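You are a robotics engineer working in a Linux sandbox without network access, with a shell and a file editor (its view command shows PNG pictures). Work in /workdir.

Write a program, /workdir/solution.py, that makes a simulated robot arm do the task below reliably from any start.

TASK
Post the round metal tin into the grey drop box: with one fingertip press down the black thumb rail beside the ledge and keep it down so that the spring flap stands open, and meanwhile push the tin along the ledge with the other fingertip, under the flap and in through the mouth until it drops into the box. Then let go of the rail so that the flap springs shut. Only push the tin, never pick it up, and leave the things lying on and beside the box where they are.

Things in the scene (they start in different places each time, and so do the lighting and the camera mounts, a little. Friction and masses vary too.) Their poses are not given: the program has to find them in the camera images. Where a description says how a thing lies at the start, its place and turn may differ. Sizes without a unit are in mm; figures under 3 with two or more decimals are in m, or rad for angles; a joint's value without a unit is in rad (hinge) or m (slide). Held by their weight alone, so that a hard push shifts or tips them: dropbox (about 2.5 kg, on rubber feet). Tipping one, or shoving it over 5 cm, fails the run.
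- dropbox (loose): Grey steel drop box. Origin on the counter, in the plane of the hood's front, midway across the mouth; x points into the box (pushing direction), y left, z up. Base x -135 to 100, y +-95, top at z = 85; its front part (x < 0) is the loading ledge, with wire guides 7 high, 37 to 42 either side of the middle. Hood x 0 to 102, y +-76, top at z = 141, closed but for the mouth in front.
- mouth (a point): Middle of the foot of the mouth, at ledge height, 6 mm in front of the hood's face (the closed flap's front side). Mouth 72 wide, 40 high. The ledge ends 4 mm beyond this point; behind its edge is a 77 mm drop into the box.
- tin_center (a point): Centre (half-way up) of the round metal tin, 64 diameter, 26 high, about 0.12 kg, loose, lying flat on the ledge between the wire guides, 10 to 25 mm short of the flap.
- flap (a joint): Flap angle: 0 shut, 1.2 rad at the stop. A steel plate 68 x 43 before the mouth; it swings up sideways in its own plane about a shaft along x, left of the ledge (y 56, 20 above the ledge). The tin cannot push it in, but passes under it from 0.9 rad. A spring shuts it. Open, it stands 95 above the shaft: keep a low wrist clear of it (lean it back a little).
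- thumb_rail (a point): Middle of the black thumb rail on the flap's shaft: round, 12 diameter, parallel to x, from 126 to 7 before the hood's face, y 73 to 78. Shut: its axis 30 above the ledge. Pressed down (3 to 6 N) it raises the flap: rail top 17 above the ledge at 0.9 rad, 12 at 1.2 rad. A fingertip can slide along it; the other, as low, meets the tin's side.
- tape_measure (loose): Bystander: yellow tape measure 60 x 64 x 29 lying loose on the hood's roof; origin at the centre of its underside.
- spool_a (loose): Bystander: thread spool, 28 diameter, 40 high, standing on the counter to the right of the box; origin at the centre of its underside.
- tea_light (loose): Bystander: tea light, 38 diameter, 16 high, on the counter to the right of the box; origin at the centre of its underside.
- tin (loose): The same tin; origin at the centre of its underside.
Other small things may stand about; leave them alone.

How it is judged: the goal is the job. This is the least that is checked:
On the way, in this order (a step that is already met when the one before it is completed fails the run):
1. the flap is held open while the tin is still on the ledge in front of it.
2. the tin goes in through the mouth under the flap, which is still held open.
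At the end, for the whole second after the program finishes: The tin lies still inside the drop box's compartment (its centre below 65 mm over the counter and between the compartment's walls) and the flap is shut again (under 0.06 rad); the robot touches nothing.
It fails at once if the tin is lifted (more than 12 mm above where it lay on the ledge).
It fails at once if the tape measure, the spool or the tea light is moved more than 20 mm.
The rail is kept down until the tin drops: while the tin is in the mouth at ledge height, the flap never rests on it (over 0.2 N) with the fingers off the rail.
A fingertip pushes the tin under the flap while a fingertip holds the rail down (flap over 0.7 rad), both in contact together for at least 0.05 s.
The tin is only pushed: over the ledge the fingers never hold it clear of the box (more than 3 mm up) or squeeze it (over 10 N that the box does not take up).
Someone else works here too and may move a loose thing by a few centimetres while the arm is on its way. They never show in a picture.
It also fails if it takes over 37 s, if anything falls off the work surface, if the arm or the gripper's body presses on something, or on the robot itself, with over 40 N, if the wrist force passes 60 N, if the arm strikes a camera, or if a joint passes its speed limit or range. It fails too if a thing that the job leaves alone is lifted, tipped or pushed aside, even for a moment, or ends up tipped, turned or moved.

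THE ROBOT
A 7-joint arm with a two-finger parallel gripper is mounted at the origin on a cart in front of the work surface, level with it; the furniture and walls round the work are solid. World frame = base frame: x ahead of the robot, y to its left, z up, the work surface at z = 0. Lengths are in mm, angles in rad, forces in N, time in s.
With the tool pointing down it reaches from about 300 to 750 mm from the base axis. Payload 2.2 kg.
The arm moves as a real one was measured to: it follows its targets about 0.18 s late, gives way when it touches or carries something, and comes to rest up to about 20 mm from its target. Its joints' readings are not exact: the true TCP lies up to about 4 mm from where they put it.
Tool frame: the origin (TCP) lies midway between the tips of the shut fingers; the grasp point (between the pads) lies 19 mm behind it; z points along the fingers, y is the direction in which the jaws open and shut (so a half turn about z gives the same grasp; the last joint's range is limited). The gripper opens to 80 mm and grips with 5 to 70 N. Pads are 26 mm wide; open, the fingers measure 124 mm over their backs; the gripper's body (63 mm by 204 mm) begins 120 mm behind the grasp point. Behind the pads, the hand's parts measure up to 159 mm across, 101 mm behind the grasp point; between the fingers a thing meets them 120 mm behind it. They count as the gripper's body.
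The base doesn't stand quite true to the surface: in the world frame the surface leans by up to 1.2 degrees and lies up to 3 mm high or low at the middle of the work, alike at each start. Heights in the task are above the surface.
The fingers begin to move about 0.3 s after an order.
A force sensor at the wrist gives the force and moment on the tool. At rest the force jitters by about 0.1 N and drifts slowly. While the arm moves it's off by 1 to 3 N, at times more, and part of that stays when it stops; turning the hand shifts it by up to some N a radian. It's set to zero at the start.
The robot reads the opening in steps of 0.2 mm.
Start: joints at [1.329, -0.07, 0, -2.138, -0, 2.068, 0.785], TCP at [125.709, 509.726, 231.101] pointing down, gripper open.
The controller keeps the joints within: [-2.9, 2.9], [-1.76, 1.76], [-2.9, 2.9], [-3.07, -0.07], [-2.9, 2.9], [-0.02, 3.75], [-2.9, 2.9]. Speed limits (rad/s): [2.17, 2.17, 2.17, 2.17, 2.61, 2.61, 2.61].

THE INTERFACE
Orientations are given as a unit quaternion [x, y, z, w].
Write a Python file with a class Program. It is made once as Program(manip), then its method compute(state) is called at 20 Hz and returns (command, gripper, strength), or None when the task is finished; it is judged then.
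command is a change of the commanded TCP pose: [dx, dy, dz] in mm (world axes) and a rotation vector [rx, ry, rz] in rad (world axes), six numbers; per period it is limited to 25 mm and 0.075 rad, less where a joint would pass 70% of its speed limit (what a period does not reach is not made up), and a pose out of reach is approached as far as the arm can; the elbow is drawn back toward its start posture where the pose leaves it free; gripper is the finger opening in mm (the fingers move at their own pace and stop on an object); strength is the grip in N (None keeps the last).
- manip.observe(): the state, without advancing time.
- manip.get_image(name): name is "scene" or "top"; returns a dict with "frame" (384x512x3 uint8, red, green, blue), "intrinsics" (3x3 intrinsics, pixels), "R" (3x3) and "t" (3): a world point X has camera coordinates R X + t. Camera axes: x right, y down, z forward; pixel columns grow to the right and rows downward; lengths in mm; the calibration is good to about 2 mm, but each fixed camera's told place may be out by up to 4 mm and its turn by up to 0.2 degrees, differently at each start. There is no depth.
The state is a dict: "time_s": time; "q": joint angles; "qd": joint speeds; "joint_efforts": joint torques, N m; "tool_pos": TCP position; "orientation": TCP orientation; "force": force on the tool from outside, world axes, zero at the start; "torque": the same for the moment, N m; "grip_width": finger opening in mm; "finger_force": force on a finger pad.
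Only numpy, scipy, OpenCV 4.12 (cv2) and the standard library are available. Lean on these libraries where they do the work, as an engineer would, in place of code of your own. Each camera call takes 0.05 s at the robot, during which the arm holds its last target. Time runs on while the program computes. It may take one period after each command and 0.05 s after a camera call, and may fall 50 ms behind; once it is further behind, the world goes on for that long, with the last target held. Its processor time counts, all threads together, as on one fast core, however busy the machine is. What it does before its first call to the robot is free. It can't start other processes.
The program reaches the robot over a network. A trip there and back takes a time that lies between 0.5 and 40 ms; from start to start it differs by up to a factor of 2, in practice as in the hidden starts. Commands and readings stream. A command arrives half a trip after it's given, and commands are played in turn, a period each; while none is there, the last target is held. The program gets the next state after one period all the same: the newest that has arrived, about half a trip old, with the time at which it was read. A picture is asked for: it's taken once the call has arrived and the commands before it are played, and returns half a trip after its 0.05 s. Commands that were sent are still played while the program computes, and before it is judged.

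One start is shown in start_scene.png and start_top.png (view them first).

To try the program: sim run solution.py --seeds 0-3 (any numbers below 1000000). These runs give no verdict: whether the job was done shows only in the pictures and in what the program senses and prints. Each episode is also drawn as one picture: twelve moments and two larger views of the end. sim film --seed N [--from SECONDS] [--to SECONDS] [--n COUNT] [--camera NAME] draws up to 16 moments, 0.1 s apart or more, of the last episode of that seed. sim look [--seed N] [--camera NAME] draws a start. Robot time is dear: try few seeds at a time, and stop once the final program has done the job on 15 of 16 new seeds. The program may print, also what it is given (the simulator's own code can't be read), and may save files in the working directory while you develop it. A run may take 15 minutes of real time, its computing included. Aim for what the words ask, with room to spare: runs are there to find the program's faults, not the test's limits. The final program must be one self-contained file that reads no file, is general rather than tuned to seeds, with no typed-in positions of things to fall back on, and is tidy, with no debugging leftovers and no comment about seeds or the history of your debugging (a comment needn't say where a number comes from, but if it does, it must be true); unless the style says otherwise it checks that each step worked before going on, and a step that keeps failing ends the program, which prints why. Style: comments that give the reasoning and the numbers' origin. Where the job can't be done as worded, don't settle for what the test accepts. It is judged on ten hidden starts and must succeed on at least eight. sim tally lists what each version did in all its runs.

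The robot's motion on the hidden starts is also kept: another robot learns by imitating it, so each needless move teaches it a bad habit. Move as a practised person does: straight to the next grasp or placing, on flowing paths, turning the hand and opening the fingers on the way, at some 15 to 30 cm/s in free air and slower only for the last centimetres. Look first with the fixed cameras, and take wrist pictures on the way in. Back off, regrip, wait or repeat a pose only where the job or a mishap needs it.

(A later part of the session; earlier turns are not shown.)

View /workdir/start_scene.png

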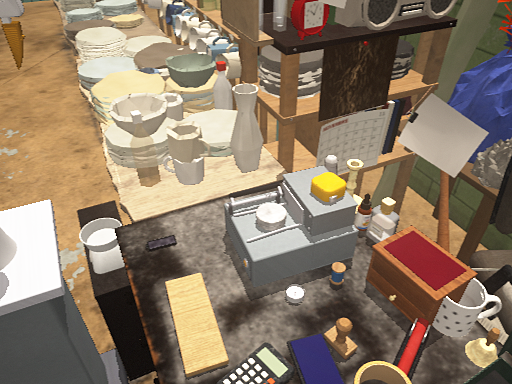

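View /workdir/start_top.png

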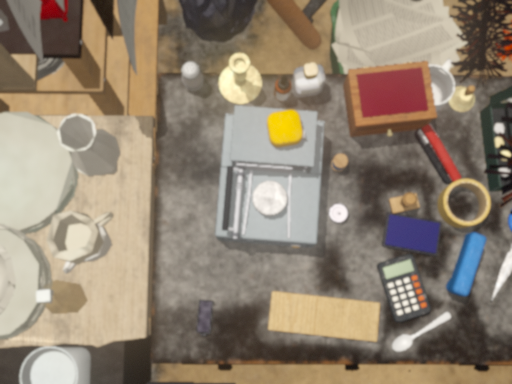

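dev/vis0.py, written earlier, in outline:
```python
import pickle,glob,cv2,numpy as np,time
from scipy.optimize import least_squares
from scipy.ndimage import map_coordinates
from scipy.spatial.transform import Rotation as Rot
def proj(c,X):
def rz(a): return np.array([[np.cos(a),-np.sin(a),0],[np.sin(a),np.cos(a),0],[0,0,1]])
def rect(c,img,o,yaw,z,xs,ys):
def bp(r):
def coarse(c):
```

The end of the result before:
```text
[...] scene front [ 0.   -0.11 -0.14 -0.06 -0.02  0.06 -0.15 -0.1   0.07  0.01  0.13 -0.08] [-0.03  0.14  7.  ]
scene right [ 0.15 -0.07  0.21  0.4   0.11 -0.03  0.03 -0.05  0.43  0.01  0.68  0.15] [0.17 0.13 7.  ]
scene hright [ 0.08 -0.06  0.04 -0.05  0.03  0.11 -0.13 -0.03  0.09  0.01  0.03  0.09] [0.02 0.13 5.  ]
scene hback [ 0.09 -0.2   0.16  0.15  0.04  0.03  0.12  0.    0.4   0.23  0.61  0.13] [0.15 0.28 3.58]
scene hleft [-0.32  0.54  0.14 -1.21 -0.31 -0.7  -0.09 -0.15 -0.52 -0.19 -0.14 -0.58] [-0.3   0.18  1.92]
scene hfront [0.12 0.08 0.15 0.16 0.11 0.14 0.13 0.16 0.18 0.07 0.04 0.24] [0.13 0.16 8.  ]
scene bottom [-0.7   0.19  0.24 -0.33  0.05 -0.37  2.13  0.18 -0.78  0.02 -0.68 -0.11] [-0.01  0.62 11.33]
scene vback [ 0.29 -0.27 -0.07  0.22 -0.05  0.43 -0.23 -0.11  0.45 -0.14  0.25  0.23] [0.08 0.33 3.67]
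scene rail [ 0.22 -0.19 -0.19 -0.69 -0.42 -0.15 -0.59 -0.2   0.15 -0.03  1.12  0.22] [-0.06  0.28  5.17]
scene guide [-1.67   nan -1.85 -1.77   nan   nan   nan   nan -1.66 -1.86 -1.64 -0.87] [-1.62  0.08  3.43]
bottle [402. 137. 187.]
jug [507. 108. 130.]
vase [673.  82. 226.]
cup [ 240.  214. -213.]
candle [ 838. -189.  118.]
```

```bash
cd /workdir; cat > dev/ex1.py <<'E'
import sys,pickle,time; sys.path.insert(0,'/workdir/dev')
E
python3 - <<'E'
s=open('/workdir/dev/vis0.py').read().split("E=[")[0]
s+='''
def Rtool(yaw,lean):
    return Rot.from_euler('ZYX',[yaw,-lean,np.pi])
class Program:
    def __init__(s,m): s.m=m; s.g=s.run(); s.log=[]; s.ims=[]
    def compute(s,st):
        s.st=st
        c=next(s.g,None)
        if c is None: pickle.dump((s.log,s.ims),open('/workdir/data/ex1.pkl','wb')); return None
        s.log.append((st,s.p.copy(),s.r.as_quat()))
        return c
    def step(s,p,r):
        c=np.r_[p-s.p,(r*s.r.inv()).as_rotvec()]; s.p=np.array(p,float); s.r=r
        return c,s.w,40
    def move(s,p,r,T,bump=0):
        p0,r0=s.p,s.r;n=int(T*20);rv=(r*r0.inv()).as_rotvec()
        for i in range(1,n+1):
            u=i/n;u=u*u*(3-2*u)
            yield s.step(p0+(p-p0)*u+[0,0,bump*4*u*(1-u)],Rot.from_rotvec(rv*u)*r0)
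    def wait(s,T):
        for i in range(int(T*20)): yield s.step(s.p,s.r)
    def pic(s):
        d={n:s.m.get_image(n) for n in('top','scene')};d['state']=s.m.observe();s.ims.append(d);return d
    def run(s):
        s.p=s.st['tool_pos'].copy();s.r=Rot.from_quat(s.st['orientation']);s.w=80
        v,o,a=coarse(s.pic()['top'])
        yield from s.move(o+rz(a)@[-112,36,135],Rtool(a,.2),4.2,60)
        yield from s.wait(.8);s.pic();s.w=68
        yield from s.move(o+rz(a)@[-112,36,135],Rtool(a,.4),1)
        yield from s.wait(.8);s.pic()
        yield from s.move(np.array([360,-590,440.]),Rtool(-.36,.0),2.5,30)
        yield from s.wait(.6);s.pic()
        yield from s.move(np.array([360,-590,440.]),Rtool(-.36-1.57,.0),1.8)
        yield from s.wait(.6);s.pic()
'''
open('/workdir/dev/ex1.py','w').write(s)
E
sim run dev/ex1.py --seeds 0; ls pics
```

```text
seed 0: ran (14.42 s, 0.06 s of it while the program computed)
  peaks (forces smoothed over 0.04 s; joint_speed as a share of its limit): {'wrist_N': 2.07, 'joint_speed': 0.63}
  printed:
    second 0.2505646049976349
seed 0 drawn, picture: /workdir/pics/film_13_0.png
1 run
film_13_0.png
look_1.png
look_2.png
look_3.png
```

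```bash
cd /workdir; cat > dev/v1.py <<'E'
import sys; sys.path.insert(0,'dev')
from vis0 import *
log,ims=pickle.load(open('data/ex1.pkl','rb'))
np.set_printoptions(precision=2,suppress=True,linewidth=200)
for st,p,q in log[::5]:
    print('%.2f'%st['time_s'],p,st['tool_pos']-p,np.degrees((Rot.from_quat(st['orientation'])*Rot.from_quat(q).inv()).as_rotvec()),st['force'],st['grip_width'])
def crop(d,n,h,s):
    c=d[n];st=d['state'];R=Rot.from_quat(st['orientation'])
    u0=proj(c,st['tool_pos']+R.apply([0,0,-30])).round().astype(int)-h
    M=np.array([[s,0,(-u0[0]+.5)*s-.5],[0,s,(-u0[1]+.5)*s-.5]],float)
    im=cv2.warpAffine(c['frame'][...,::-1],M,(2*h*s,2*h*s),flags=cv2.INTER_CUBIC)
    for y in(-1,1):
      for x in(-13,0,13):
        u=M@np.r_[proj(c,st['tool_pos']+R.apply([x,y*st['grip_width']/2,0])),1];cv2.circle(im,tuple(u.round().astype(int)),2,(0,0,255),-1)
    return im
cv2.imwrite('z.png',np.vstack([np.hstack([crop(ims[i],n,60,7) for n in('top','scene')]) for i in(1,2)]))
cv2.imwrite('z2.png',np.hstack([crop(ims[i],'scene',125,4) for i in(3,4)]))
E
python3 dev/v1.py
```

View /workdir/pics/film_13_0.png

View /workdir/z.png

View /workdir/z2.png

```text
0.00 [125.85 509.28 229.18] [-0.18  0.31 -0.06] [-0.    0.01  0.04] [0. 0. 0.] 80.496
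0.45 [131.97 498.97 231.19] [-6.25 10.62 -2.09] [-0.07  0.18  1.54] [-0.05 -0.05  0.09] 80.496
0.70 [145.98 475.39 235.44] [-14.32  30.55  -7.31] [-0.38  0.65  4.23] [-0.83  0.55 -0.21] 80.028
0.95 [166.78 440.38 240.81] [-19.14  46.25 -10.61] [-0.63  1.23  6.17] [-0.45 -0.1  -0.58] 80.028
1.20 [193.27 395.78 246.05] [-22.83  57.27  -8.91] [-0.6   1.32  7.62] [ 0.58  0.95 -0.39] 80.028
1.45 [224.36 343.43 249.91] [-25.08  65.54  -6.57] [-0.48  1.29  8.8 ] [-0.02 -0.59 -0.15] 80.028
1.70 [258.95 285.19 251.28] [-26.58  70.2   -3.56] [-0.53  1.32  9.73] [ 0.15  0.14 -0.13] 80.028
1.95 [295.95 222.9  249.36] [-27.72  71.7    0.72] [-0.56  1.36 10.37] [ 1.45  0.04 -0.42] 80.028
2.20 [334.27 158.39 243.66] [-29.66  70.03   5.27] [-0.62  1.47 10.73] [-0.51 -0.37  0.1 ] 80.028
2.45 [372.81  93.51 234.14] [-35.44  64.4   10.5 ] [-1.01  2.18 10.71] [ 0.32  0.19 -0.21] 80.028
2.70 [410.47  30.11 221.15] [-38.77  62.32  16.35] [-0.49  1.78 10.32] [ 0.51  0.03 -0.65] 80.028
2.95 [446.15 -29.97 205.49] [-42.32  61.5   18.23] [0.19 1.07 9.76] [ 1.04 -0.69  0.54] 80.028
3.20 [478.78 -84.9  188.32] [-43.15  57.56  18.95] [0.06 0.68 9.25] [ 0.24 -1.32 -0.01] 80.028
3.45 [ 507.24 -132.82  171.11] [-39.82  50.67  20.3 ] [-0.28  0.59  8.21] [ 0.34 -1.11  1.  ] 80.028
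3.70 [ 530.44 -171.88  155.53] [-34.68  44.09  18.52] [-0.13  0.66  6.19] [ 0.69 -1.64  0.37] 80.028
3.95 [ 547.3  -200.26  143.36] [-27.93  33.67  14.09] [-0.09  0.76  4.18] [ 0.75 -0.94 -0.28] 80.028
4.20 [ 556.71 -216.1   136.24] [-20.26  18.44   7.83] [-0.24  0.86  2.17] [ 1.13 -1.96  0.47] 80.028
4.45 [ 558.33 -218.82  135.  ] [-11.08   4.56   0.26] [-0.37  0.92  0.35] [ 1.03 -1.33 -0.39] 80.028
4.70 [ 558.33 -218.82  135.  ] [-7.45  0.71 -2.43] [-0.41  0.99  0.06] [ 0.44 -1.29  0.09] 80.028
4.95 [ 558.33 -218.82  135.  ] [-6.38  1.51 -2.37] [-0.22  0.89  0.1 ] [ 0.54 -1.11 -0.07] 80.028
5.20 [ 558.33 -218.82  135.  ] [-6.05  2.01 -2.74] [0.01 0.92 0.1 ] [ 0.27 -1.45 -0.02] 80.028
5.60 [ 558.33 -218.82  135.  ] [-4.67  2.23 -2.56] [1.31 2.74 0.09] [ 0.15 -1.2   0.08] 80.028
5.85 [ 558.33 -218.82  135.  ] [ 3.6  -1.56 -1.38] [2.06 4.19 0.62] [ 0.91 -1.39  0.31] 69.264
6.10 [ 558.33 -218.82  135.  ] [ 6.9  -4.69 -6.92] [1.5  4.22 0.63] [ 0.74 -0.82  0.04] 68.09400000000001
6.35 [ 558.33 -218.82  135.  ] [ 5.78 -3.98 -7.52] [0.29 2.28 0.61] [ 0.43 -1.07  0.48] 68.09400000000001
6.60 [ 558.33 -218.82  135.  ] [ 3.08 -2.51 -6.84] [-0.13  1.29  0.64] [ 0.29 -1.26  0.3 ] 68.09400000000001
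6.85 [ 558.33 -218.82  135.  ] [ 3.14 -2.23 -5.85] [-0.13  1.19  0.69] [ 0.53 -1.08  0.31] 68.09400000000001
7.10 [ 558.33 -218.82  135.  ] [ 3.15 -2.14 -5.97] [-0.1   1.18  0.7 ] [ 0.35 -0.93  0.28] 68.09400000000001
7.50 [ 552.77 -229.22  146.81] [  8.6    8.05 -17.81] [-0.35  0.59  0.42] [ 0.59 -0.91  0.18] 68.09400000000001
7.75 [ 537.7  -257.43  177.9 ] [ 21.58  26.03 -40.02] [-1.19 -1.57 -0.79] [ 0.65 -0.49  0.  ] 68.09400000000001
8.00 [ 515.49 -299.    221.2 ] [ 26.05  38.89 -55.19] [-1.7  -2.24 -1.33] [ 0.03 -1.07 -0.2 ] 68.09400000000001
8.25 [ 488.52 -349.48  269.73] [ 28.57  47.39 -56.61] [-2.13 -2.67 -1.66] [ 0.91 -1.6   0.15] 68.09400000000001
8.50 [ 459.16 -404.41  317.5 ] [ 27.09  52.69 -53.63] [-2.33 -2.96 -1.88] [ 0.88 -1.21 -0.11] 68.09400000000001
8.75 [ 429.81 -459.35  360.01] [ 21.2   57.91 -43.61] [-2.28 -3.39 -1.92] [ 1.43 -0.86  0.72] 68.09400000000001
9.00 [ 402.84 -509.83  394.44] [ 16.66  57.   -34.06] [-2.11 -3.41 -1.91] [ 0.18 -1.99  1.09] 68.09400000000001
9.25 [ 380.63 -551.4   419.46] [ 12.63  49.82 -25.58] [-1.68 -2.9  -1.82] [ 0.68 -1.4   0.45] 68.09400000000001
9.50 [ 365.55 -579.61  434.73] [  6.12  37.61 -15.89] [-0.83 -2.09 -1.77] [ 0.13 -1.44  0.73] 68.09400000000001
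9.75 [ 360. -590.  440.] [ -1.    27.54 -22.31] [ 1.78 -0.24 -2.07] [ 0.32 -1.91  0.05] 68.09400000000001
10.00 [ 360. -590.  440.] [  6.07  11.54 -16.39] [ 0.15 -0.73 -1.15] [ 0.56 -1.01 -0.28] 68.09400000000001
10.25 [ 360. -590.  440.] [ 8.64 11.22 -8.43] [-0.7  -1.22 -0.4 ] [ 0.37 -1.    0.16] 68.09400000000001
10.66 [ 360. -590.  440.] [ 7.9  10.71 -9.14] [-0.67 -1.14  1.77] [ 0.82 -1.23  0.01] 68.09400000000001
10.91 [ 360. -590.  440.] [ 6.89 10.15 -9.37] [-0.81 -0.9   9.85] [ 1.03 -1.26 -0.14] 68.09400000000001
11.16 [ 360. -590.  440.] [ 6.79 10.13 -9.39] [-0.9  -0.74 16.04] [ 0.08 -0.85 -0.48] 68.09400000000001
11.41 [ 360. -590.  440.] [ 6.73 10.09 -9.42] [-0.93 -0.71 19.28] [ 0.75 -2.1  -0.76] 68.09400000000001
11.66 [ 360. -590.  440.] [ 6.8  10.13 -9.37] [-0.94 -0.7  19.57] [ 0.41 -2.06  0.35] 68.09400000000001
11.91 [ 360. -590.  440.] [ 4.53  9.71 -8.74] [-1.11 -0.1  16.83] [ 0.45 -1.77  0.41] 68.09400000000001
12.16 [ 360. -590.  440.] [ 2.9   9.36 -9.56] [-1.26  0.58 11.15] [-0.2  -1.59 -0.47] 68.09400000000001
12.41 [ 360. -590.  440.] [  2.08   9.39 -10.13] [-1.29  0.75  3.39] [-0.78 -1.45 -0.34] 68.09400000000001
12.66 [ 360. -590.  440.] [  5.46  11.59 -10.99] [-1.15  0.66  1.09] [-0.18 -1.65  0.1 ] 68.09400000000001
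12.91 [ 360. -590.  440.] [  5.54  11.69 -11.77] [-1.07  0.7   0.91] [-0.42 -1.79 -0.03] 68.09400000000001
```

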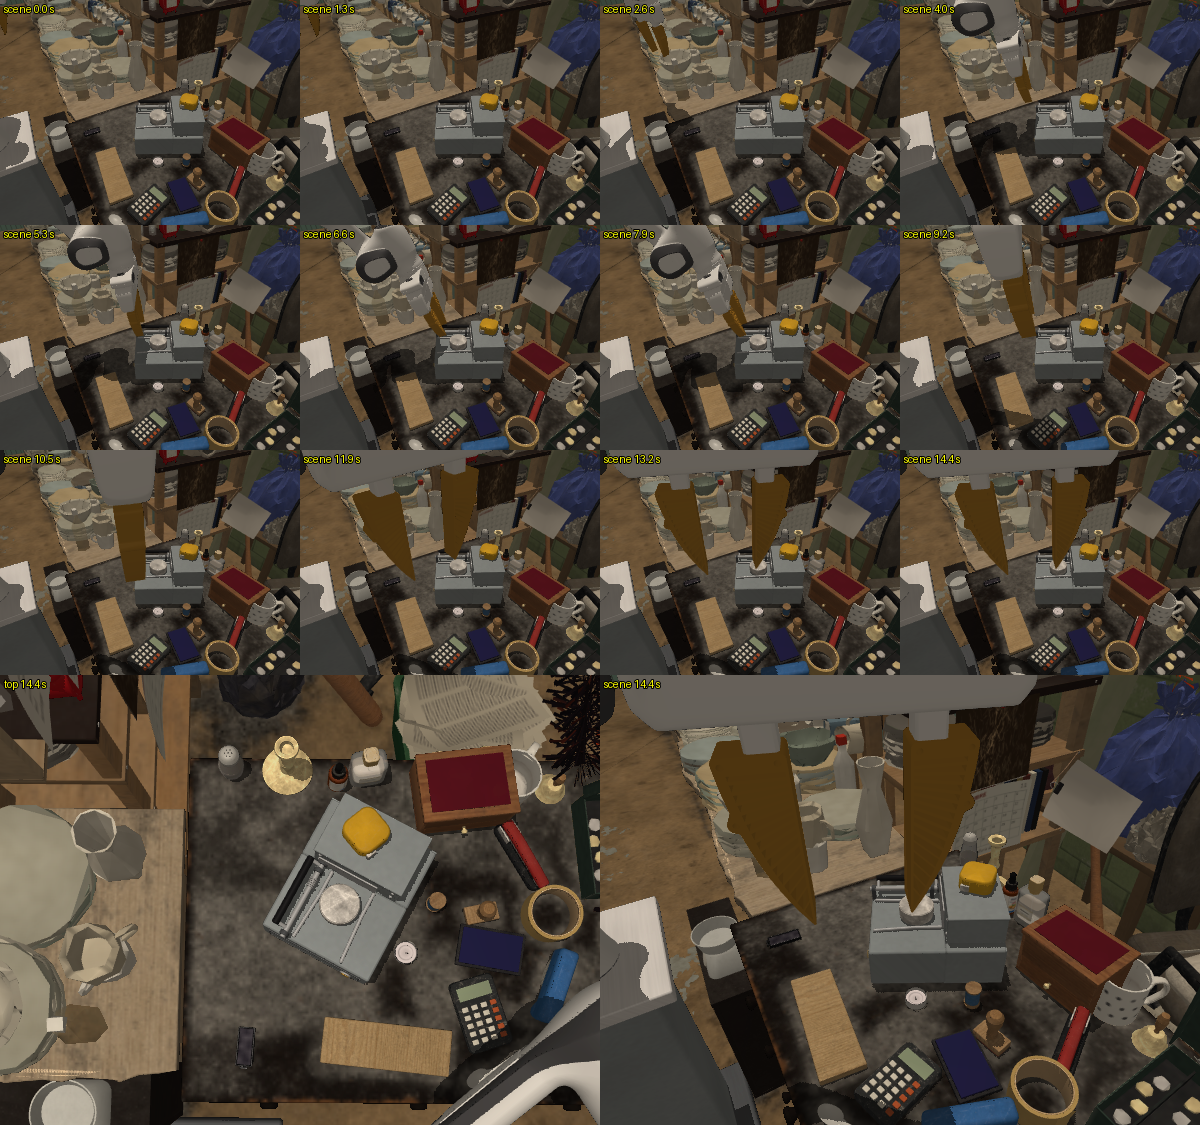

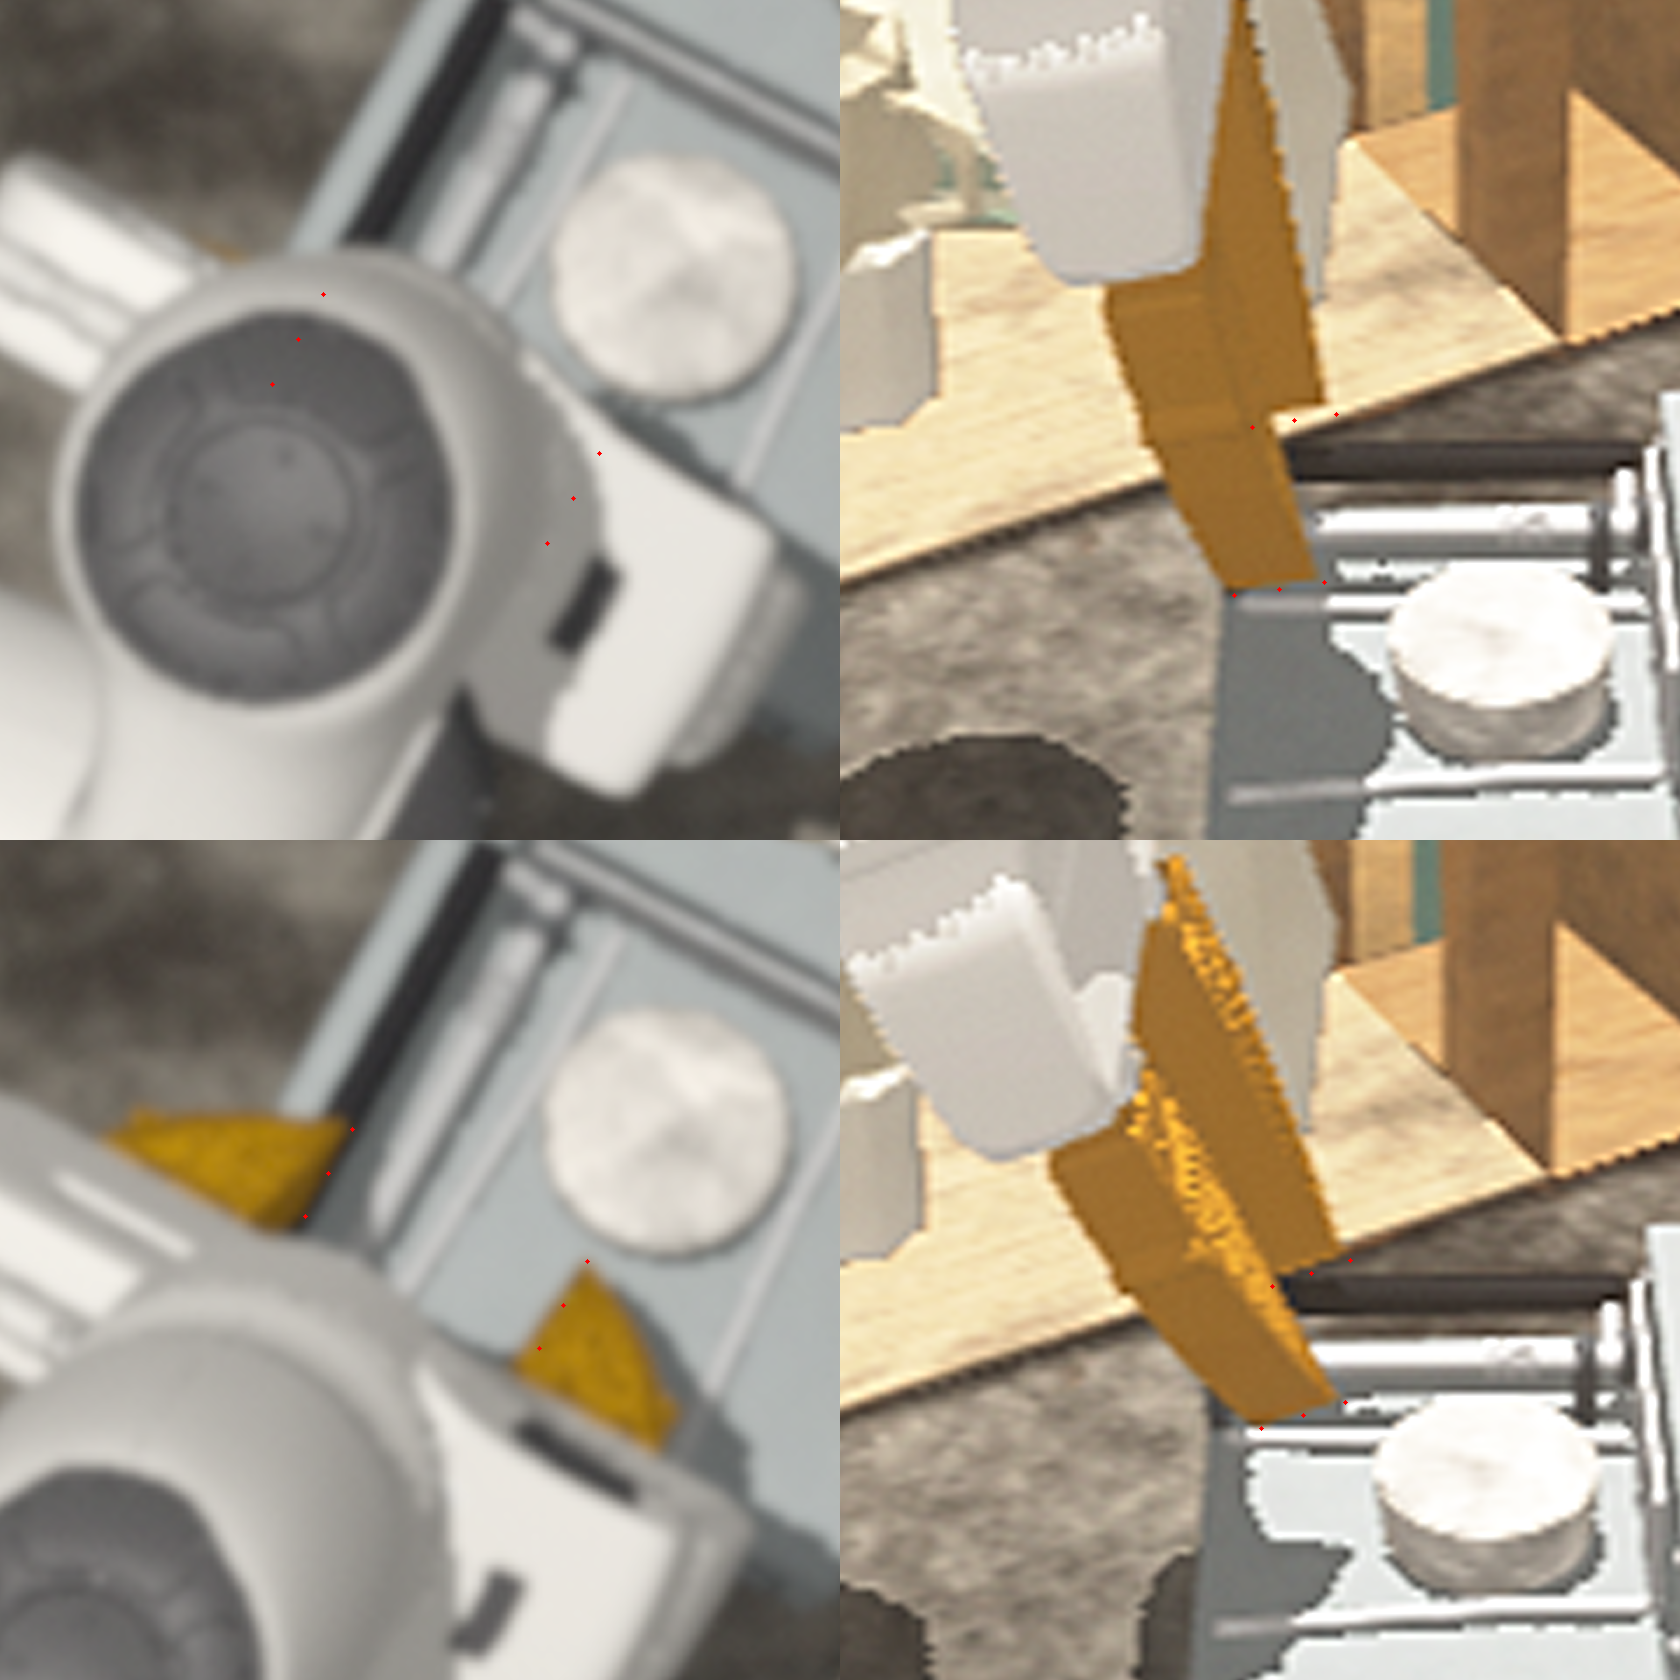

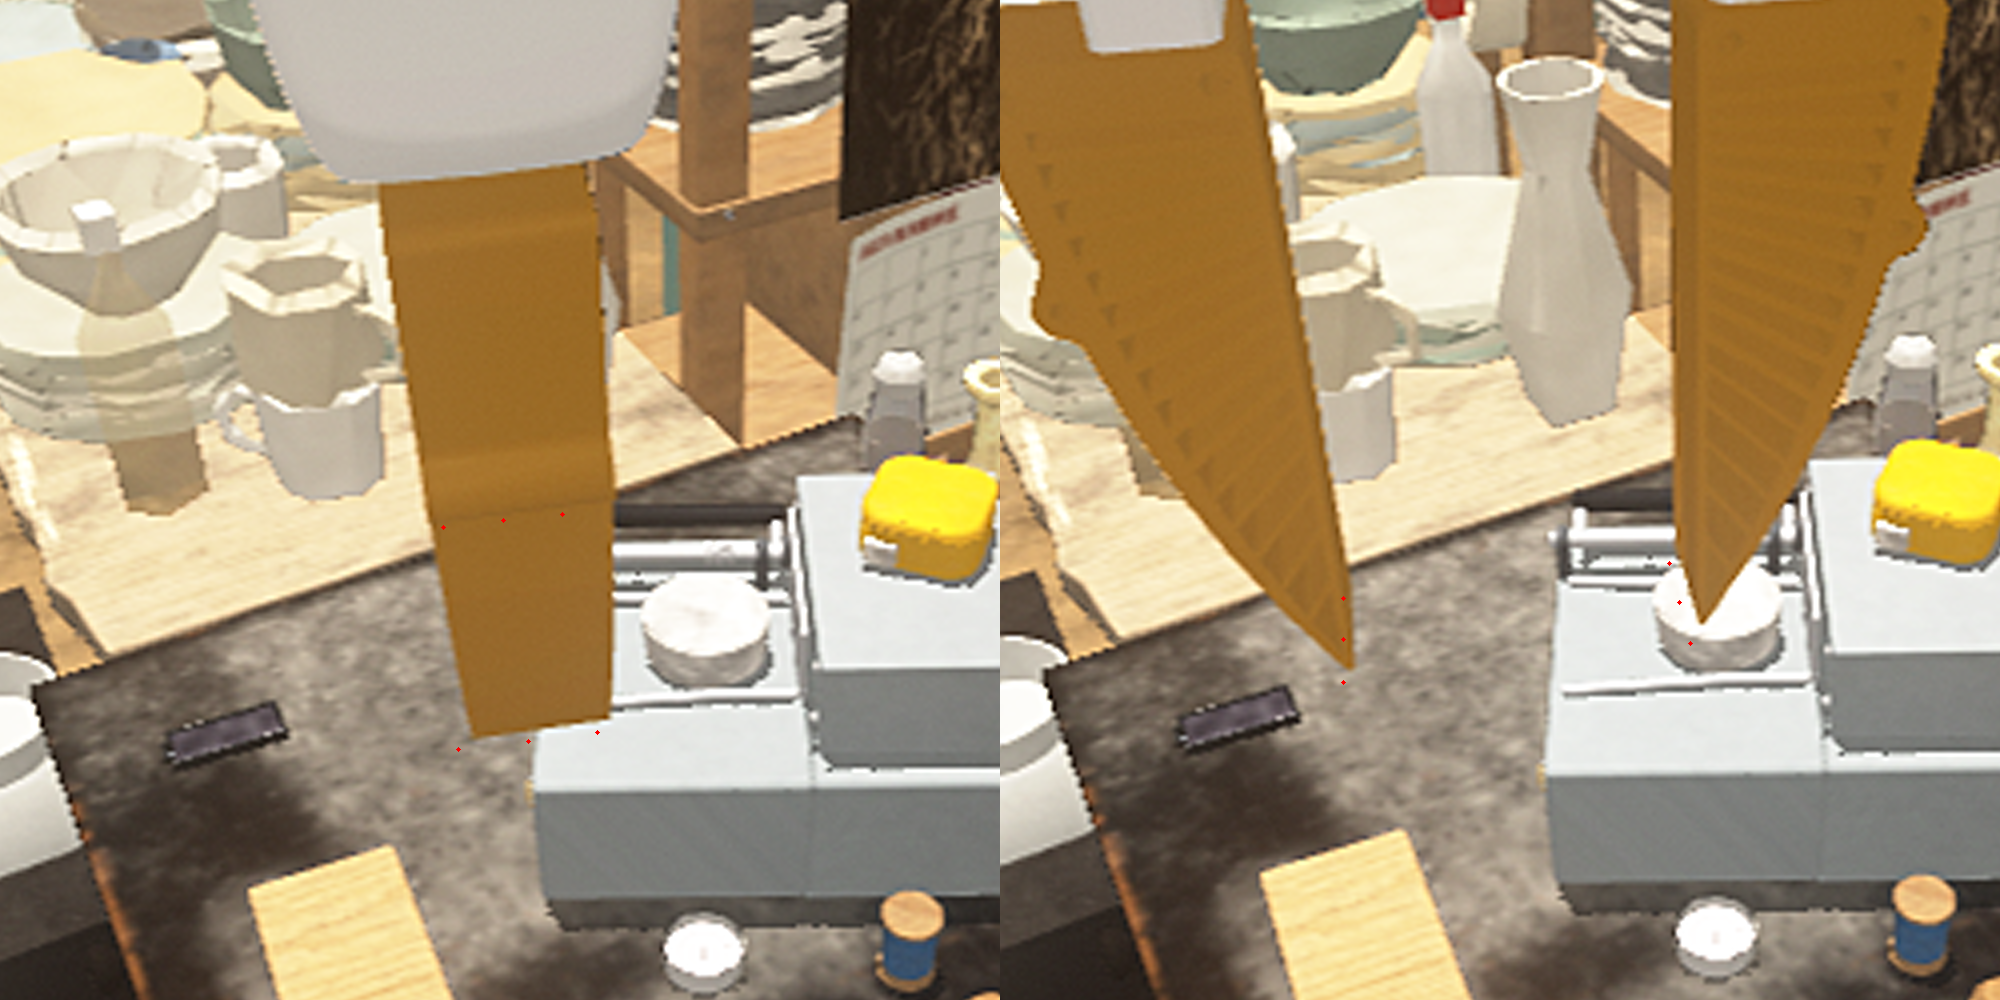

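```bash
cd /workdir; cat > dev/kin.py <<'E'
import numpy as np
from scipy.spatial.transform import Rotation as Rot
DH=[(0,333,0),(0,0,-np.pi/2),(0,316,np.pi/2),(82.5,0,np.pi/2),(-82.5,384,-np.pi/2),(0,0,np.pi/2),(88,0,np.pi/2)]
def fk(q,L=107+210.):
    T=np.eye(4);Z=[];O=[]
    for (a,d,al),t in zip(DH,q):
        ca,sa,c,s=np.cos(al),np.sin(al),np.cos(t),np.sin(t)
        T=T@np.array([[c,-s,0,a],[s*ca,c*ca,-sa,-d*sa],[s*sa,c*sa,ca,d*ca],[0,0,0,1]]);Z.append(T[:3,2]);O.append(T[:3,3])
    p=T[:3,3]+L*T[:3,2];R=T[:3,:3]@Rot.from_euler('z',-np.pi/4).as_matrix()
    Z=np.array(Z);return p,R,np.vstack([np.cross(Z,p-np.array(O)).T,Z.T])
E
cat > dev/id.py <<'E'
import sys; sys.path.insert(0,'dev')
from kin import *
import pickle
np.set_printoptions(precision=3,suppress=True,linewidth=220)
log,ims=pickle.load(open('data/ex1.pkl','rb'))
st=log[0][0];p,R,J=fk(st['q'],0);L=(st['tool_pos']-p)@R[:,2];print(L,R.T@(st['tool_pos']-p))
q0=st['q'].copy();qt=q0.copy()
for i,(st,pc,qc) in enumerate(log):
    p,R,J=fk(st['q'],L)
    for k in range(3):
        pp,RR,JJ=fk(qt,L);e=np.r_[(pc-pp)/1000,(Rot.from_quat(qc)*Rot.from_matrix(RR).inv()).as_rotvec()];JJ[:3]/=1000
        Ji=np.linalg.pinv(JJ);qt=qt+Ji@e+(np.eye(7)-Ji@JJ)@(st['q']-qt)
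    if i%5==0: print('%.2f'%st['time_s'],np.abs(p-st['tool_pos']).max().round(2),st['q'],(1000*(qt-st['q'])).round(),(1000*st['qd']).round(),st['joint_efforts'].round(1))
E
python3 dev/id.py; python3 -c "import matplotlib; print('mpl')"; python3 -c "import mujoco"
```

```text
312.30000000000007 [ -0.   -0.  312.3]
0.00 0.0 [ 1.329 -0.066  0.    -2.137 -0.     2.068  0.785] [-0. -1. -0. -1. -0.  0.  1.] [-2. -1. -1.  0.  1.  2.  0.] [  0.1 -28.    0.   23.1   0.6   2.5  -0.1]
0.45 0.0 [ 1.329 -0.066 -0.    -2.137 -0.     2.068  0.785] [ -8. -29.  -7. -29.  -4.   1.  14.] [-2.  0.  0.  0.  0.  1. -0.] [ -0.6 -28.5  -0.6  22.8   0.5   2.5   0. ]
0.70 0.0 [ 1.322 -0.069 -0.006 -2.143 -0.     2.068  0.785] [-23. -90. -15. -84. -14.   3.  43.] [-63. -64. -49. -84.   1.  -0.   3.] [ -1.  -30.8  -1.1  22.4   0.3   2.4   0.5]
0.95 0.0 [ 1.299 -0.112 -0.022 -2.187 -0.003  2.068  0.802] [ -39. -137.  -17. -122.  -28.    1.   66.] [-117. -279.  -73. -257.  -47.   -1.  125.] [ -0.7 -29.2  -0.7  22.5   0.    2.2   0.5]
1.20 0.0 [ 1.261 -0.2   -0.043 -2.265 -0.021  2.068  0.841] [ -58. -158.  -22. -135.  -36.   -6.   73.] [-186. -400.  -94. -354.  -94.    1.  169.] [ -0.9 -25.6  -0.7  22.4   0.    2.    0.5]
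1.45 0.0 [ 1.204 -0.307 -0.069 -2.359 -0.049  2.068  0.885] [ -81. -166.  -27. -132.  -45.  -17.   72.] [-276. -448. -115. -383. -129.   -1.  171.] [ -0.9 -21.7  -0.4  22.5   0.    1.7   0.5]
1.70 0.0 [ 1.122 -0.42  -0.1   -2.452 -0.086  2.061  0.924] [-104. -157.  -36. -118.  -54.  -20.   64.] [-378. -452. -139. -354. -164.  -43.  141.] [ -0.9 -17.6   0.1  22.6   0.    1.7   0.5]
1.95 0.0 [ 1.014 -0.527 -0.138 -2.535 -0.13   2.052  0.953] [-122. -127.  -48.  -94.  -62.  -10.   53.] [-481. -395. -167. -302. -192.  -15.   85.] [ -0.9 -13.7   0.8  22.6   0.    1.7   0.5]
2.20 0.0 [ 0.883 -0.61  -0.184 -2.6   -0.179  2.052  0.966] [-131.  -73.  -62.  -62.  -66.   18.   44.] [-561. -261. -197. -205. -201.    1.   23.] [ -0.8 -10.8   1.7  22.7   0.    2.3   0.5]
2.45 0.0 [ 0.737 -0.653 -0.236 -2.636 -0.228  2.055  0.967] [-123.   -1.  -75.  -30.  -64.   74.   42.] [-593.  -67. -216.  -91. -181.  100.    2.] [-0.6 -9.   2.5 22.5  0.   3.4  0.4]
2.70 0.0 [ 0.592 -0.648 -0.293 -2.652 -0.267  2.111  0.967] [-100.   79.  -84.   14.  -48.  103.   39.] [-560.  108. -233.  -26. -127.  301.    1.] [-0.4 -7.5  3.3 22.4  0.   3.5  0.2]
2.95 0.0 [ 0.46  -0.591 -0.348 -2.652 -0.286  2.207  0.967] [-68. 149. -84.  68. -17. 104.  33.] [-484.  341. -209.   30.  -21.  431.    1.] [-0.3 -9.1  3.8 24.1  0.1  3.5  0.2]
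3.20 0.0 [ 0.355 -0.48  -0.398 -2.617 -0.286  2.308  0.967] [-37. 185. -78. 106.  35.  93.  21.] [-353.  524. -191.  235.   -1.  381.   -2.] [ -0.3 -12.2   3.7  23.5   1.3   3.5   0.3]
3.45 0.0 [ 0.278 -0.338 -0.439 -2.547 -0.253  2.397  0.967] [-22. 190. -62. 119.  89.  75.  -4.] [-267.  599. -121.  315.  246.  321.    1.] [ -0.2 -16.3   3.2  23.    1.5   3.6   0. ]
3.70 0.0 [ 0.217 -0.19  -0.459 -2.463 -0.177  2.465  0.967] [-28. 172. -34. 118. 111.  52. -31.] [-236.  578.  -34.  344.  334.  227.    0.] [ -0.3 -20.8   2.   22.7   1.4   3.6  -0.4]
3.95 0.0 [ 0.161 -0.055 -0.46  -2.378 -0.093  2.51   0.957] [-33. 133.  -9. 102.  99.  30. -37.] [-206.  485.    0.  327.  315.  132.  -65.] [ -0.3 -25.2   1.3  22.5   1.4   3.6  -0.5]
4.20 0.0 [ 0.107  0.048 -0.448 -2.304 -0.029  2.532  0.946] [-24.  82.   4.  70.  70.  16. -29.] [-233.  337.  116.  255.  189.   57.   -8.] [  0.  -28.6   0.8  22.3   1.3   3.6  -0.4]
4.45 0.0 [ 0.054  0.11  -0.415 -2.255  0.001  2.541  0.946] [-10.  27.   5.  28.  38.   9. -23.] [-180.  159.  135.  131.   52.   13.    0.] [  0.1 -31.   -0.   22.2   1.3   3.6  -0.3]
4.70 0.0 [ 0.017  0.128 -0.381 -2.239  0.004  2.541  0.946] [ -6.   8.   5.  12.  26.   9. -18.] [-128.    2.  132.   12.   -0.   -0.   -1.] [ -0.2 -31.5  -0.3  22.3   1.2   3.5  -0.1]
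4.95 0.0 [-0.014  0.128 -0.35  -2.237  0.004  2.541  0.946] [ -4.   6.   3.  10.  19.   9. -12.] [-119.    1.  121.    3.    1.   -1.   -1.] [ -0.3 -31.8  -0.3  22.2   0.9   3.5  -0.1]
5.20 0.0 [-0.043  0.128 -0.321 -2.236  0.004  2.541  0.946] [-3.  4.  1.  8. 12. 12. -7.] [-112.   -0.  109.    2.    1.    1.   -1.] [ -0.2 -32.2  -0.1  22.3   0.6   3.5  -0.1]
5.60 0.0 [-0.069  0.128 -0.294 -2.236  0.004  2.545  0.946] [  4. -17.  -3. -39. -19.  75.  18.] [-69.  -2.  74.  -0.  -0.  73.  -1.] [ -0.3 -32.4   0.   21.2   0.1   3.7   0. ]
5.85 0.0 [-0.088  0.128 -0.275 -2.251 -0.012  2.604  0.95 ] [ 11. -47. -10. -99. -61. 133.  64.] [ -67.    1.   64. -167. -158.  409.   98.] [ -0.1 -33.4   0.1  19.6  -0.2   3.7   0.5]
6.10 0.0 [-0.102  0.121 -0.261 -2.311 -0.069  2.724  0.998] [   9.  -59.  -13. -101.  -76.  119.   79.] [ -50.  -69.   47. -280. -281.  487.  249.] [ -0.3 -34.    0.1  19.9  -0.1   3.8   0.4]
6.35 0.0 [-0.115  0.1   -0.251 -2.376 -0.14   2.826  1.06 ] [  4. -43.  -8. -55. -38.  51.  45.] [ -61.  -83.   40. -203. -246.  292.  214.] [ -0.3 -32.4   0.3  19.7   0.1   3.9   0.4]
6.60 0.0 [-0.132  0.085 -0.237 -2.403 -0.169  2.858  1.084] [  2. -29.  -3. -28. -12.  19.  23.] [-73. -30.  72. -28. -23.  13.  12.] [ -0.3 -31.7   0.5  19.4   0.1   3.9   0.4]
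6.85 0.0 [-0.15   0.082 -0.219 -2.404 -0.172  2.858  1.086] [  2. -26.  -3. -26. -12.  18.  24.] [-67.  -1.  68.  -1. -11.  -1.   7.] [ -0.3 -31.8   0.5  19.2   0.    3.9   0.4]
7.10 0.0 [-0.166  0.082 -0.203 -2.404 -0.175  2.858  1.087] [  2. -26.  -3. -26. -12.  18.  24.] [-61.   0.  60.  -1. -10.  -1.   8.] [ -0.3 -31.9   0.6  19.2   0.    3.9   0.4]
7.50 0.0 [-0.183  0.082 -0.187 -2.404 -0.177  2.858  1.089] [-11. -53.  -7. -16.  29. -27. -40.] [-40.  -9.  33.  -2.  -1.   3.   1.] [ -0.7 -32.5   0.3  19.6   0.3   3.7   0.3]
7.75 0.0 [-0.208  0.065 -0.179 -2.404 -0.166  2.853  1.07 ] [ -21.  -94.  -33.   25.   92. -145. -159.] [-149. -159.    4.    3.  219. -167. -364.] [ -1.5 -33.6  -0.5  21.9   1.7   2.3  -0.6]
8.00 0.0 [-0.261  0.005 -0.18  -2.376 -0.093  2.74   0.933] [ -30.  -82.  -55.   90.   74. -216. -175.] [-239. -287.  -36.  234.  283. -654. -616.] [ -1.1 -31.8  -1.3  23.2   1.5   2.4  -0.4]
8.25 0.0 [-0.316 -0.059 -0.209 -2.291 -0.037  2.551  0.778] [ -41.  -21.  -63.  160.   55. -241. -169.] [-228. -195. -160.  445.  174. -822. -614.] [ -1.  -29.6  -0.7  24.1   1.4   2.3  -0.5]
8.50 0.0 [-0.379 -0.082 -0.25  -2.152 -0.001  2.337  0.627] [ -53.   58.  -59.  234.   51. -249. -163.] [-267.    1. -165.  652.  122. -876. -592.] [ -0.8 -28.9  -0.2  25.1   1.5   2.2  -0.5]
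8.75 0.0 [-0.45  -0.062 -0.288 -1.969  0.029  2.117  0.483] [ -73.  149.  -46.  312.   57. -248. -155.] [-310.  216. -136.  844.  119. -863. -565.] [ -0.7 -27.3  -0.1  25.2   1.5   2.1  -0.4]
9.00 0.0 [-0.536  0.029 -0.315 -1.731  0.062  1.907  0.347] [-101.  213.  -24.  378.   60. -249. -136.] [-378.  493.  -69. 1048.  143. -820. -512.] [ -0.6 -30.4  -0.8  25.    1.6   1.9  -0.4]
9.25 0.0 [-0.64   0.175 -0.322 -1.447  0.098  1.703  0.23 ] [-129.  259.    4.  451.   58. -257. -103.] [-439.  654.    0. 1219.  147. -809. -412.] [ -0.6 -35.1  -1.7  24.5   1.7   1.8  -0.4]
9.50 0.0 [-0.749  0.353 -0.322 -1.121  0.14   1.499  0.144] [-206.  423.   63.  771.   74. -371.  -35.] [-420.  767.   -1. 1358.  198. -829. -259.] [ -0.2 -38.   -1.8  21.8   1.6   1.3  -0.4]
9.75 0.0 [-0.848  0.55  -0.308 -0.797  0.184  1.305  0.112] [ 1384. -2819.  -762.  5450. -4281.  2497.  -946.] [-407.  804.  228. 1249.   45. -724.    0.] [  0.2 -44.5  -1.3  21.7   1.5   1.6  -0.4]
10.00 0.0 [-0.912  0.676 -0.259 -0.564  0.184  1.231  0.112] [-12461. -29432. -16640.  36349.    468.  34626. -55803.] [-105.  153.  141.  412.  -19. -111.    1.] [ -0.2 -48.5  -0.9  20.4   0.1   1.6  -0.3]
10.25 0.0 [-0.932  0.684 -0.211 -0.524  0.156  1.222  0.112] [-22807.  28179. -14960.  21678. -28035.  -3000.  13971.] [ -65.   -0.  177.   36. -126.    0.   -1.] [ -0.7 -46.5  -0.8  20.1   0.1   1.6  -0.1]
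10.66 0.0 [-0.951  0.684 -0.162 -0.522  0.122  1.222  0.112] [ 30427.  20218. -21738. -86489.   6173. 135555.  87017.] [-13.  -1.  20.   1. -12.   1.   0.] [ -0.5 -47.2  -0.3  20.6   0.1   1.8   0. ]
10.91 0.0 [-0.955  0.684 -0.151 -0.522  0.111  1.222  0.139] [ -5679. -38887.  12567. -65693.  15832. 146239.   5578.] [-13.  -1.  39.   0. -39.  -0. 370.] [ -0.5 -47.8  -0.2  20.    0.1   2.1   0.6]
11.16 0.0 [-0.956  0.684 -0.148 -0.522  0.106  1.222  0.299] [-20469. -22266.  22298. -39877.  30375.  57139.   8485.] [ -1.   1.   1.   0.  -4.  -1. 876.] [ -0.1 -48.2  -0.3  19.5   0.1   2.4   0.6]
11.41 0.0 [-0.956  0.684 -0.148 -0.522  0.106  1.222  0.561] [  47455.   -1108.   52300. -124843.    8566.  -30922.  -26587.] [   1.   -0.   -1.   -0.   -0.    1. 1183.] [  0.6 -48.1  -0.7  19.7   0.2   2.3   0.5]
11.66 0.0 [-0.955  0.684 -0.148 -0.522  0.106  1.222  0.875] [ 103382.   40450.  -79376. -313293.   71517.  -75183.   98134.] [   5.    1.  -11.    6.   -1.    1. 1288.] [  1.  -47.   -1.6  20.8   0.6   1.7   0.5]
11.91 0.0 [-0.948  0.688 -0.164 -0.513  0.106  1.215  1.187] [ -91308.  -53922.  -21742. -348798.   -3136. -213690.   46322.] [  44.   24.  -91.   38.   -0.  -29. 1179.] [  1.  -46.8  -1.6  20.5   1.2   1.7   0.5]
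12.16 0.0 [-0.937  0.694 -0.184 -0.507  0.107  1.21   1.449] [  22219.  -84706.  -45976. -355025.   -6027. -136209.    8647.] [ 33.  14. -68.  13.  17. -14. 887.] [  0.8 -47.1  -1.8  20.6   1.5   1.7   0.4]
12.41 0.0 [-0.932  0.696 -0.197 -0.505  0.111  1.208  1.613] [   4595.  -22680.   43633. -316947.  -22058.  -54994.    2886.] [  5.   3. -16.   2.  -0.  -7. 393.] [  0.8 -47.1  -1.4  20.5   1.3   1.7   0.4]
12.66 0.0 [-0.939  0.696 -0.163 -0.504  0.09   1.207  1.664] [  20216.    9057.   -4407. -311029.   39066.  -21527.   14956.] [ -47.   -2.  183.    2. -128.   -1.   79.] [ -1.  -47.7  -0.5  20.5   0.    1.8   0.4]
12.91 0.0 [-0.951  0.696 -0.129 -0.504  0.067  1.207  1.673] [  42362.  -55856.  -29837. -319676.  -70626.  -71400.   77802.] [-44.  -1. 102.  -1. -69.   2.  16.] [ -0.6 -48.    0.   20.7   0.1   1.9   0.4]
Traceback (most recent call last):
  File "<string>", line 1, in <module>
    import matplotlib; print('mpl')
    ^^^^^^^^^^^^^^^^^
ModuleNotFoundError: No module named 'matplotlib'
```

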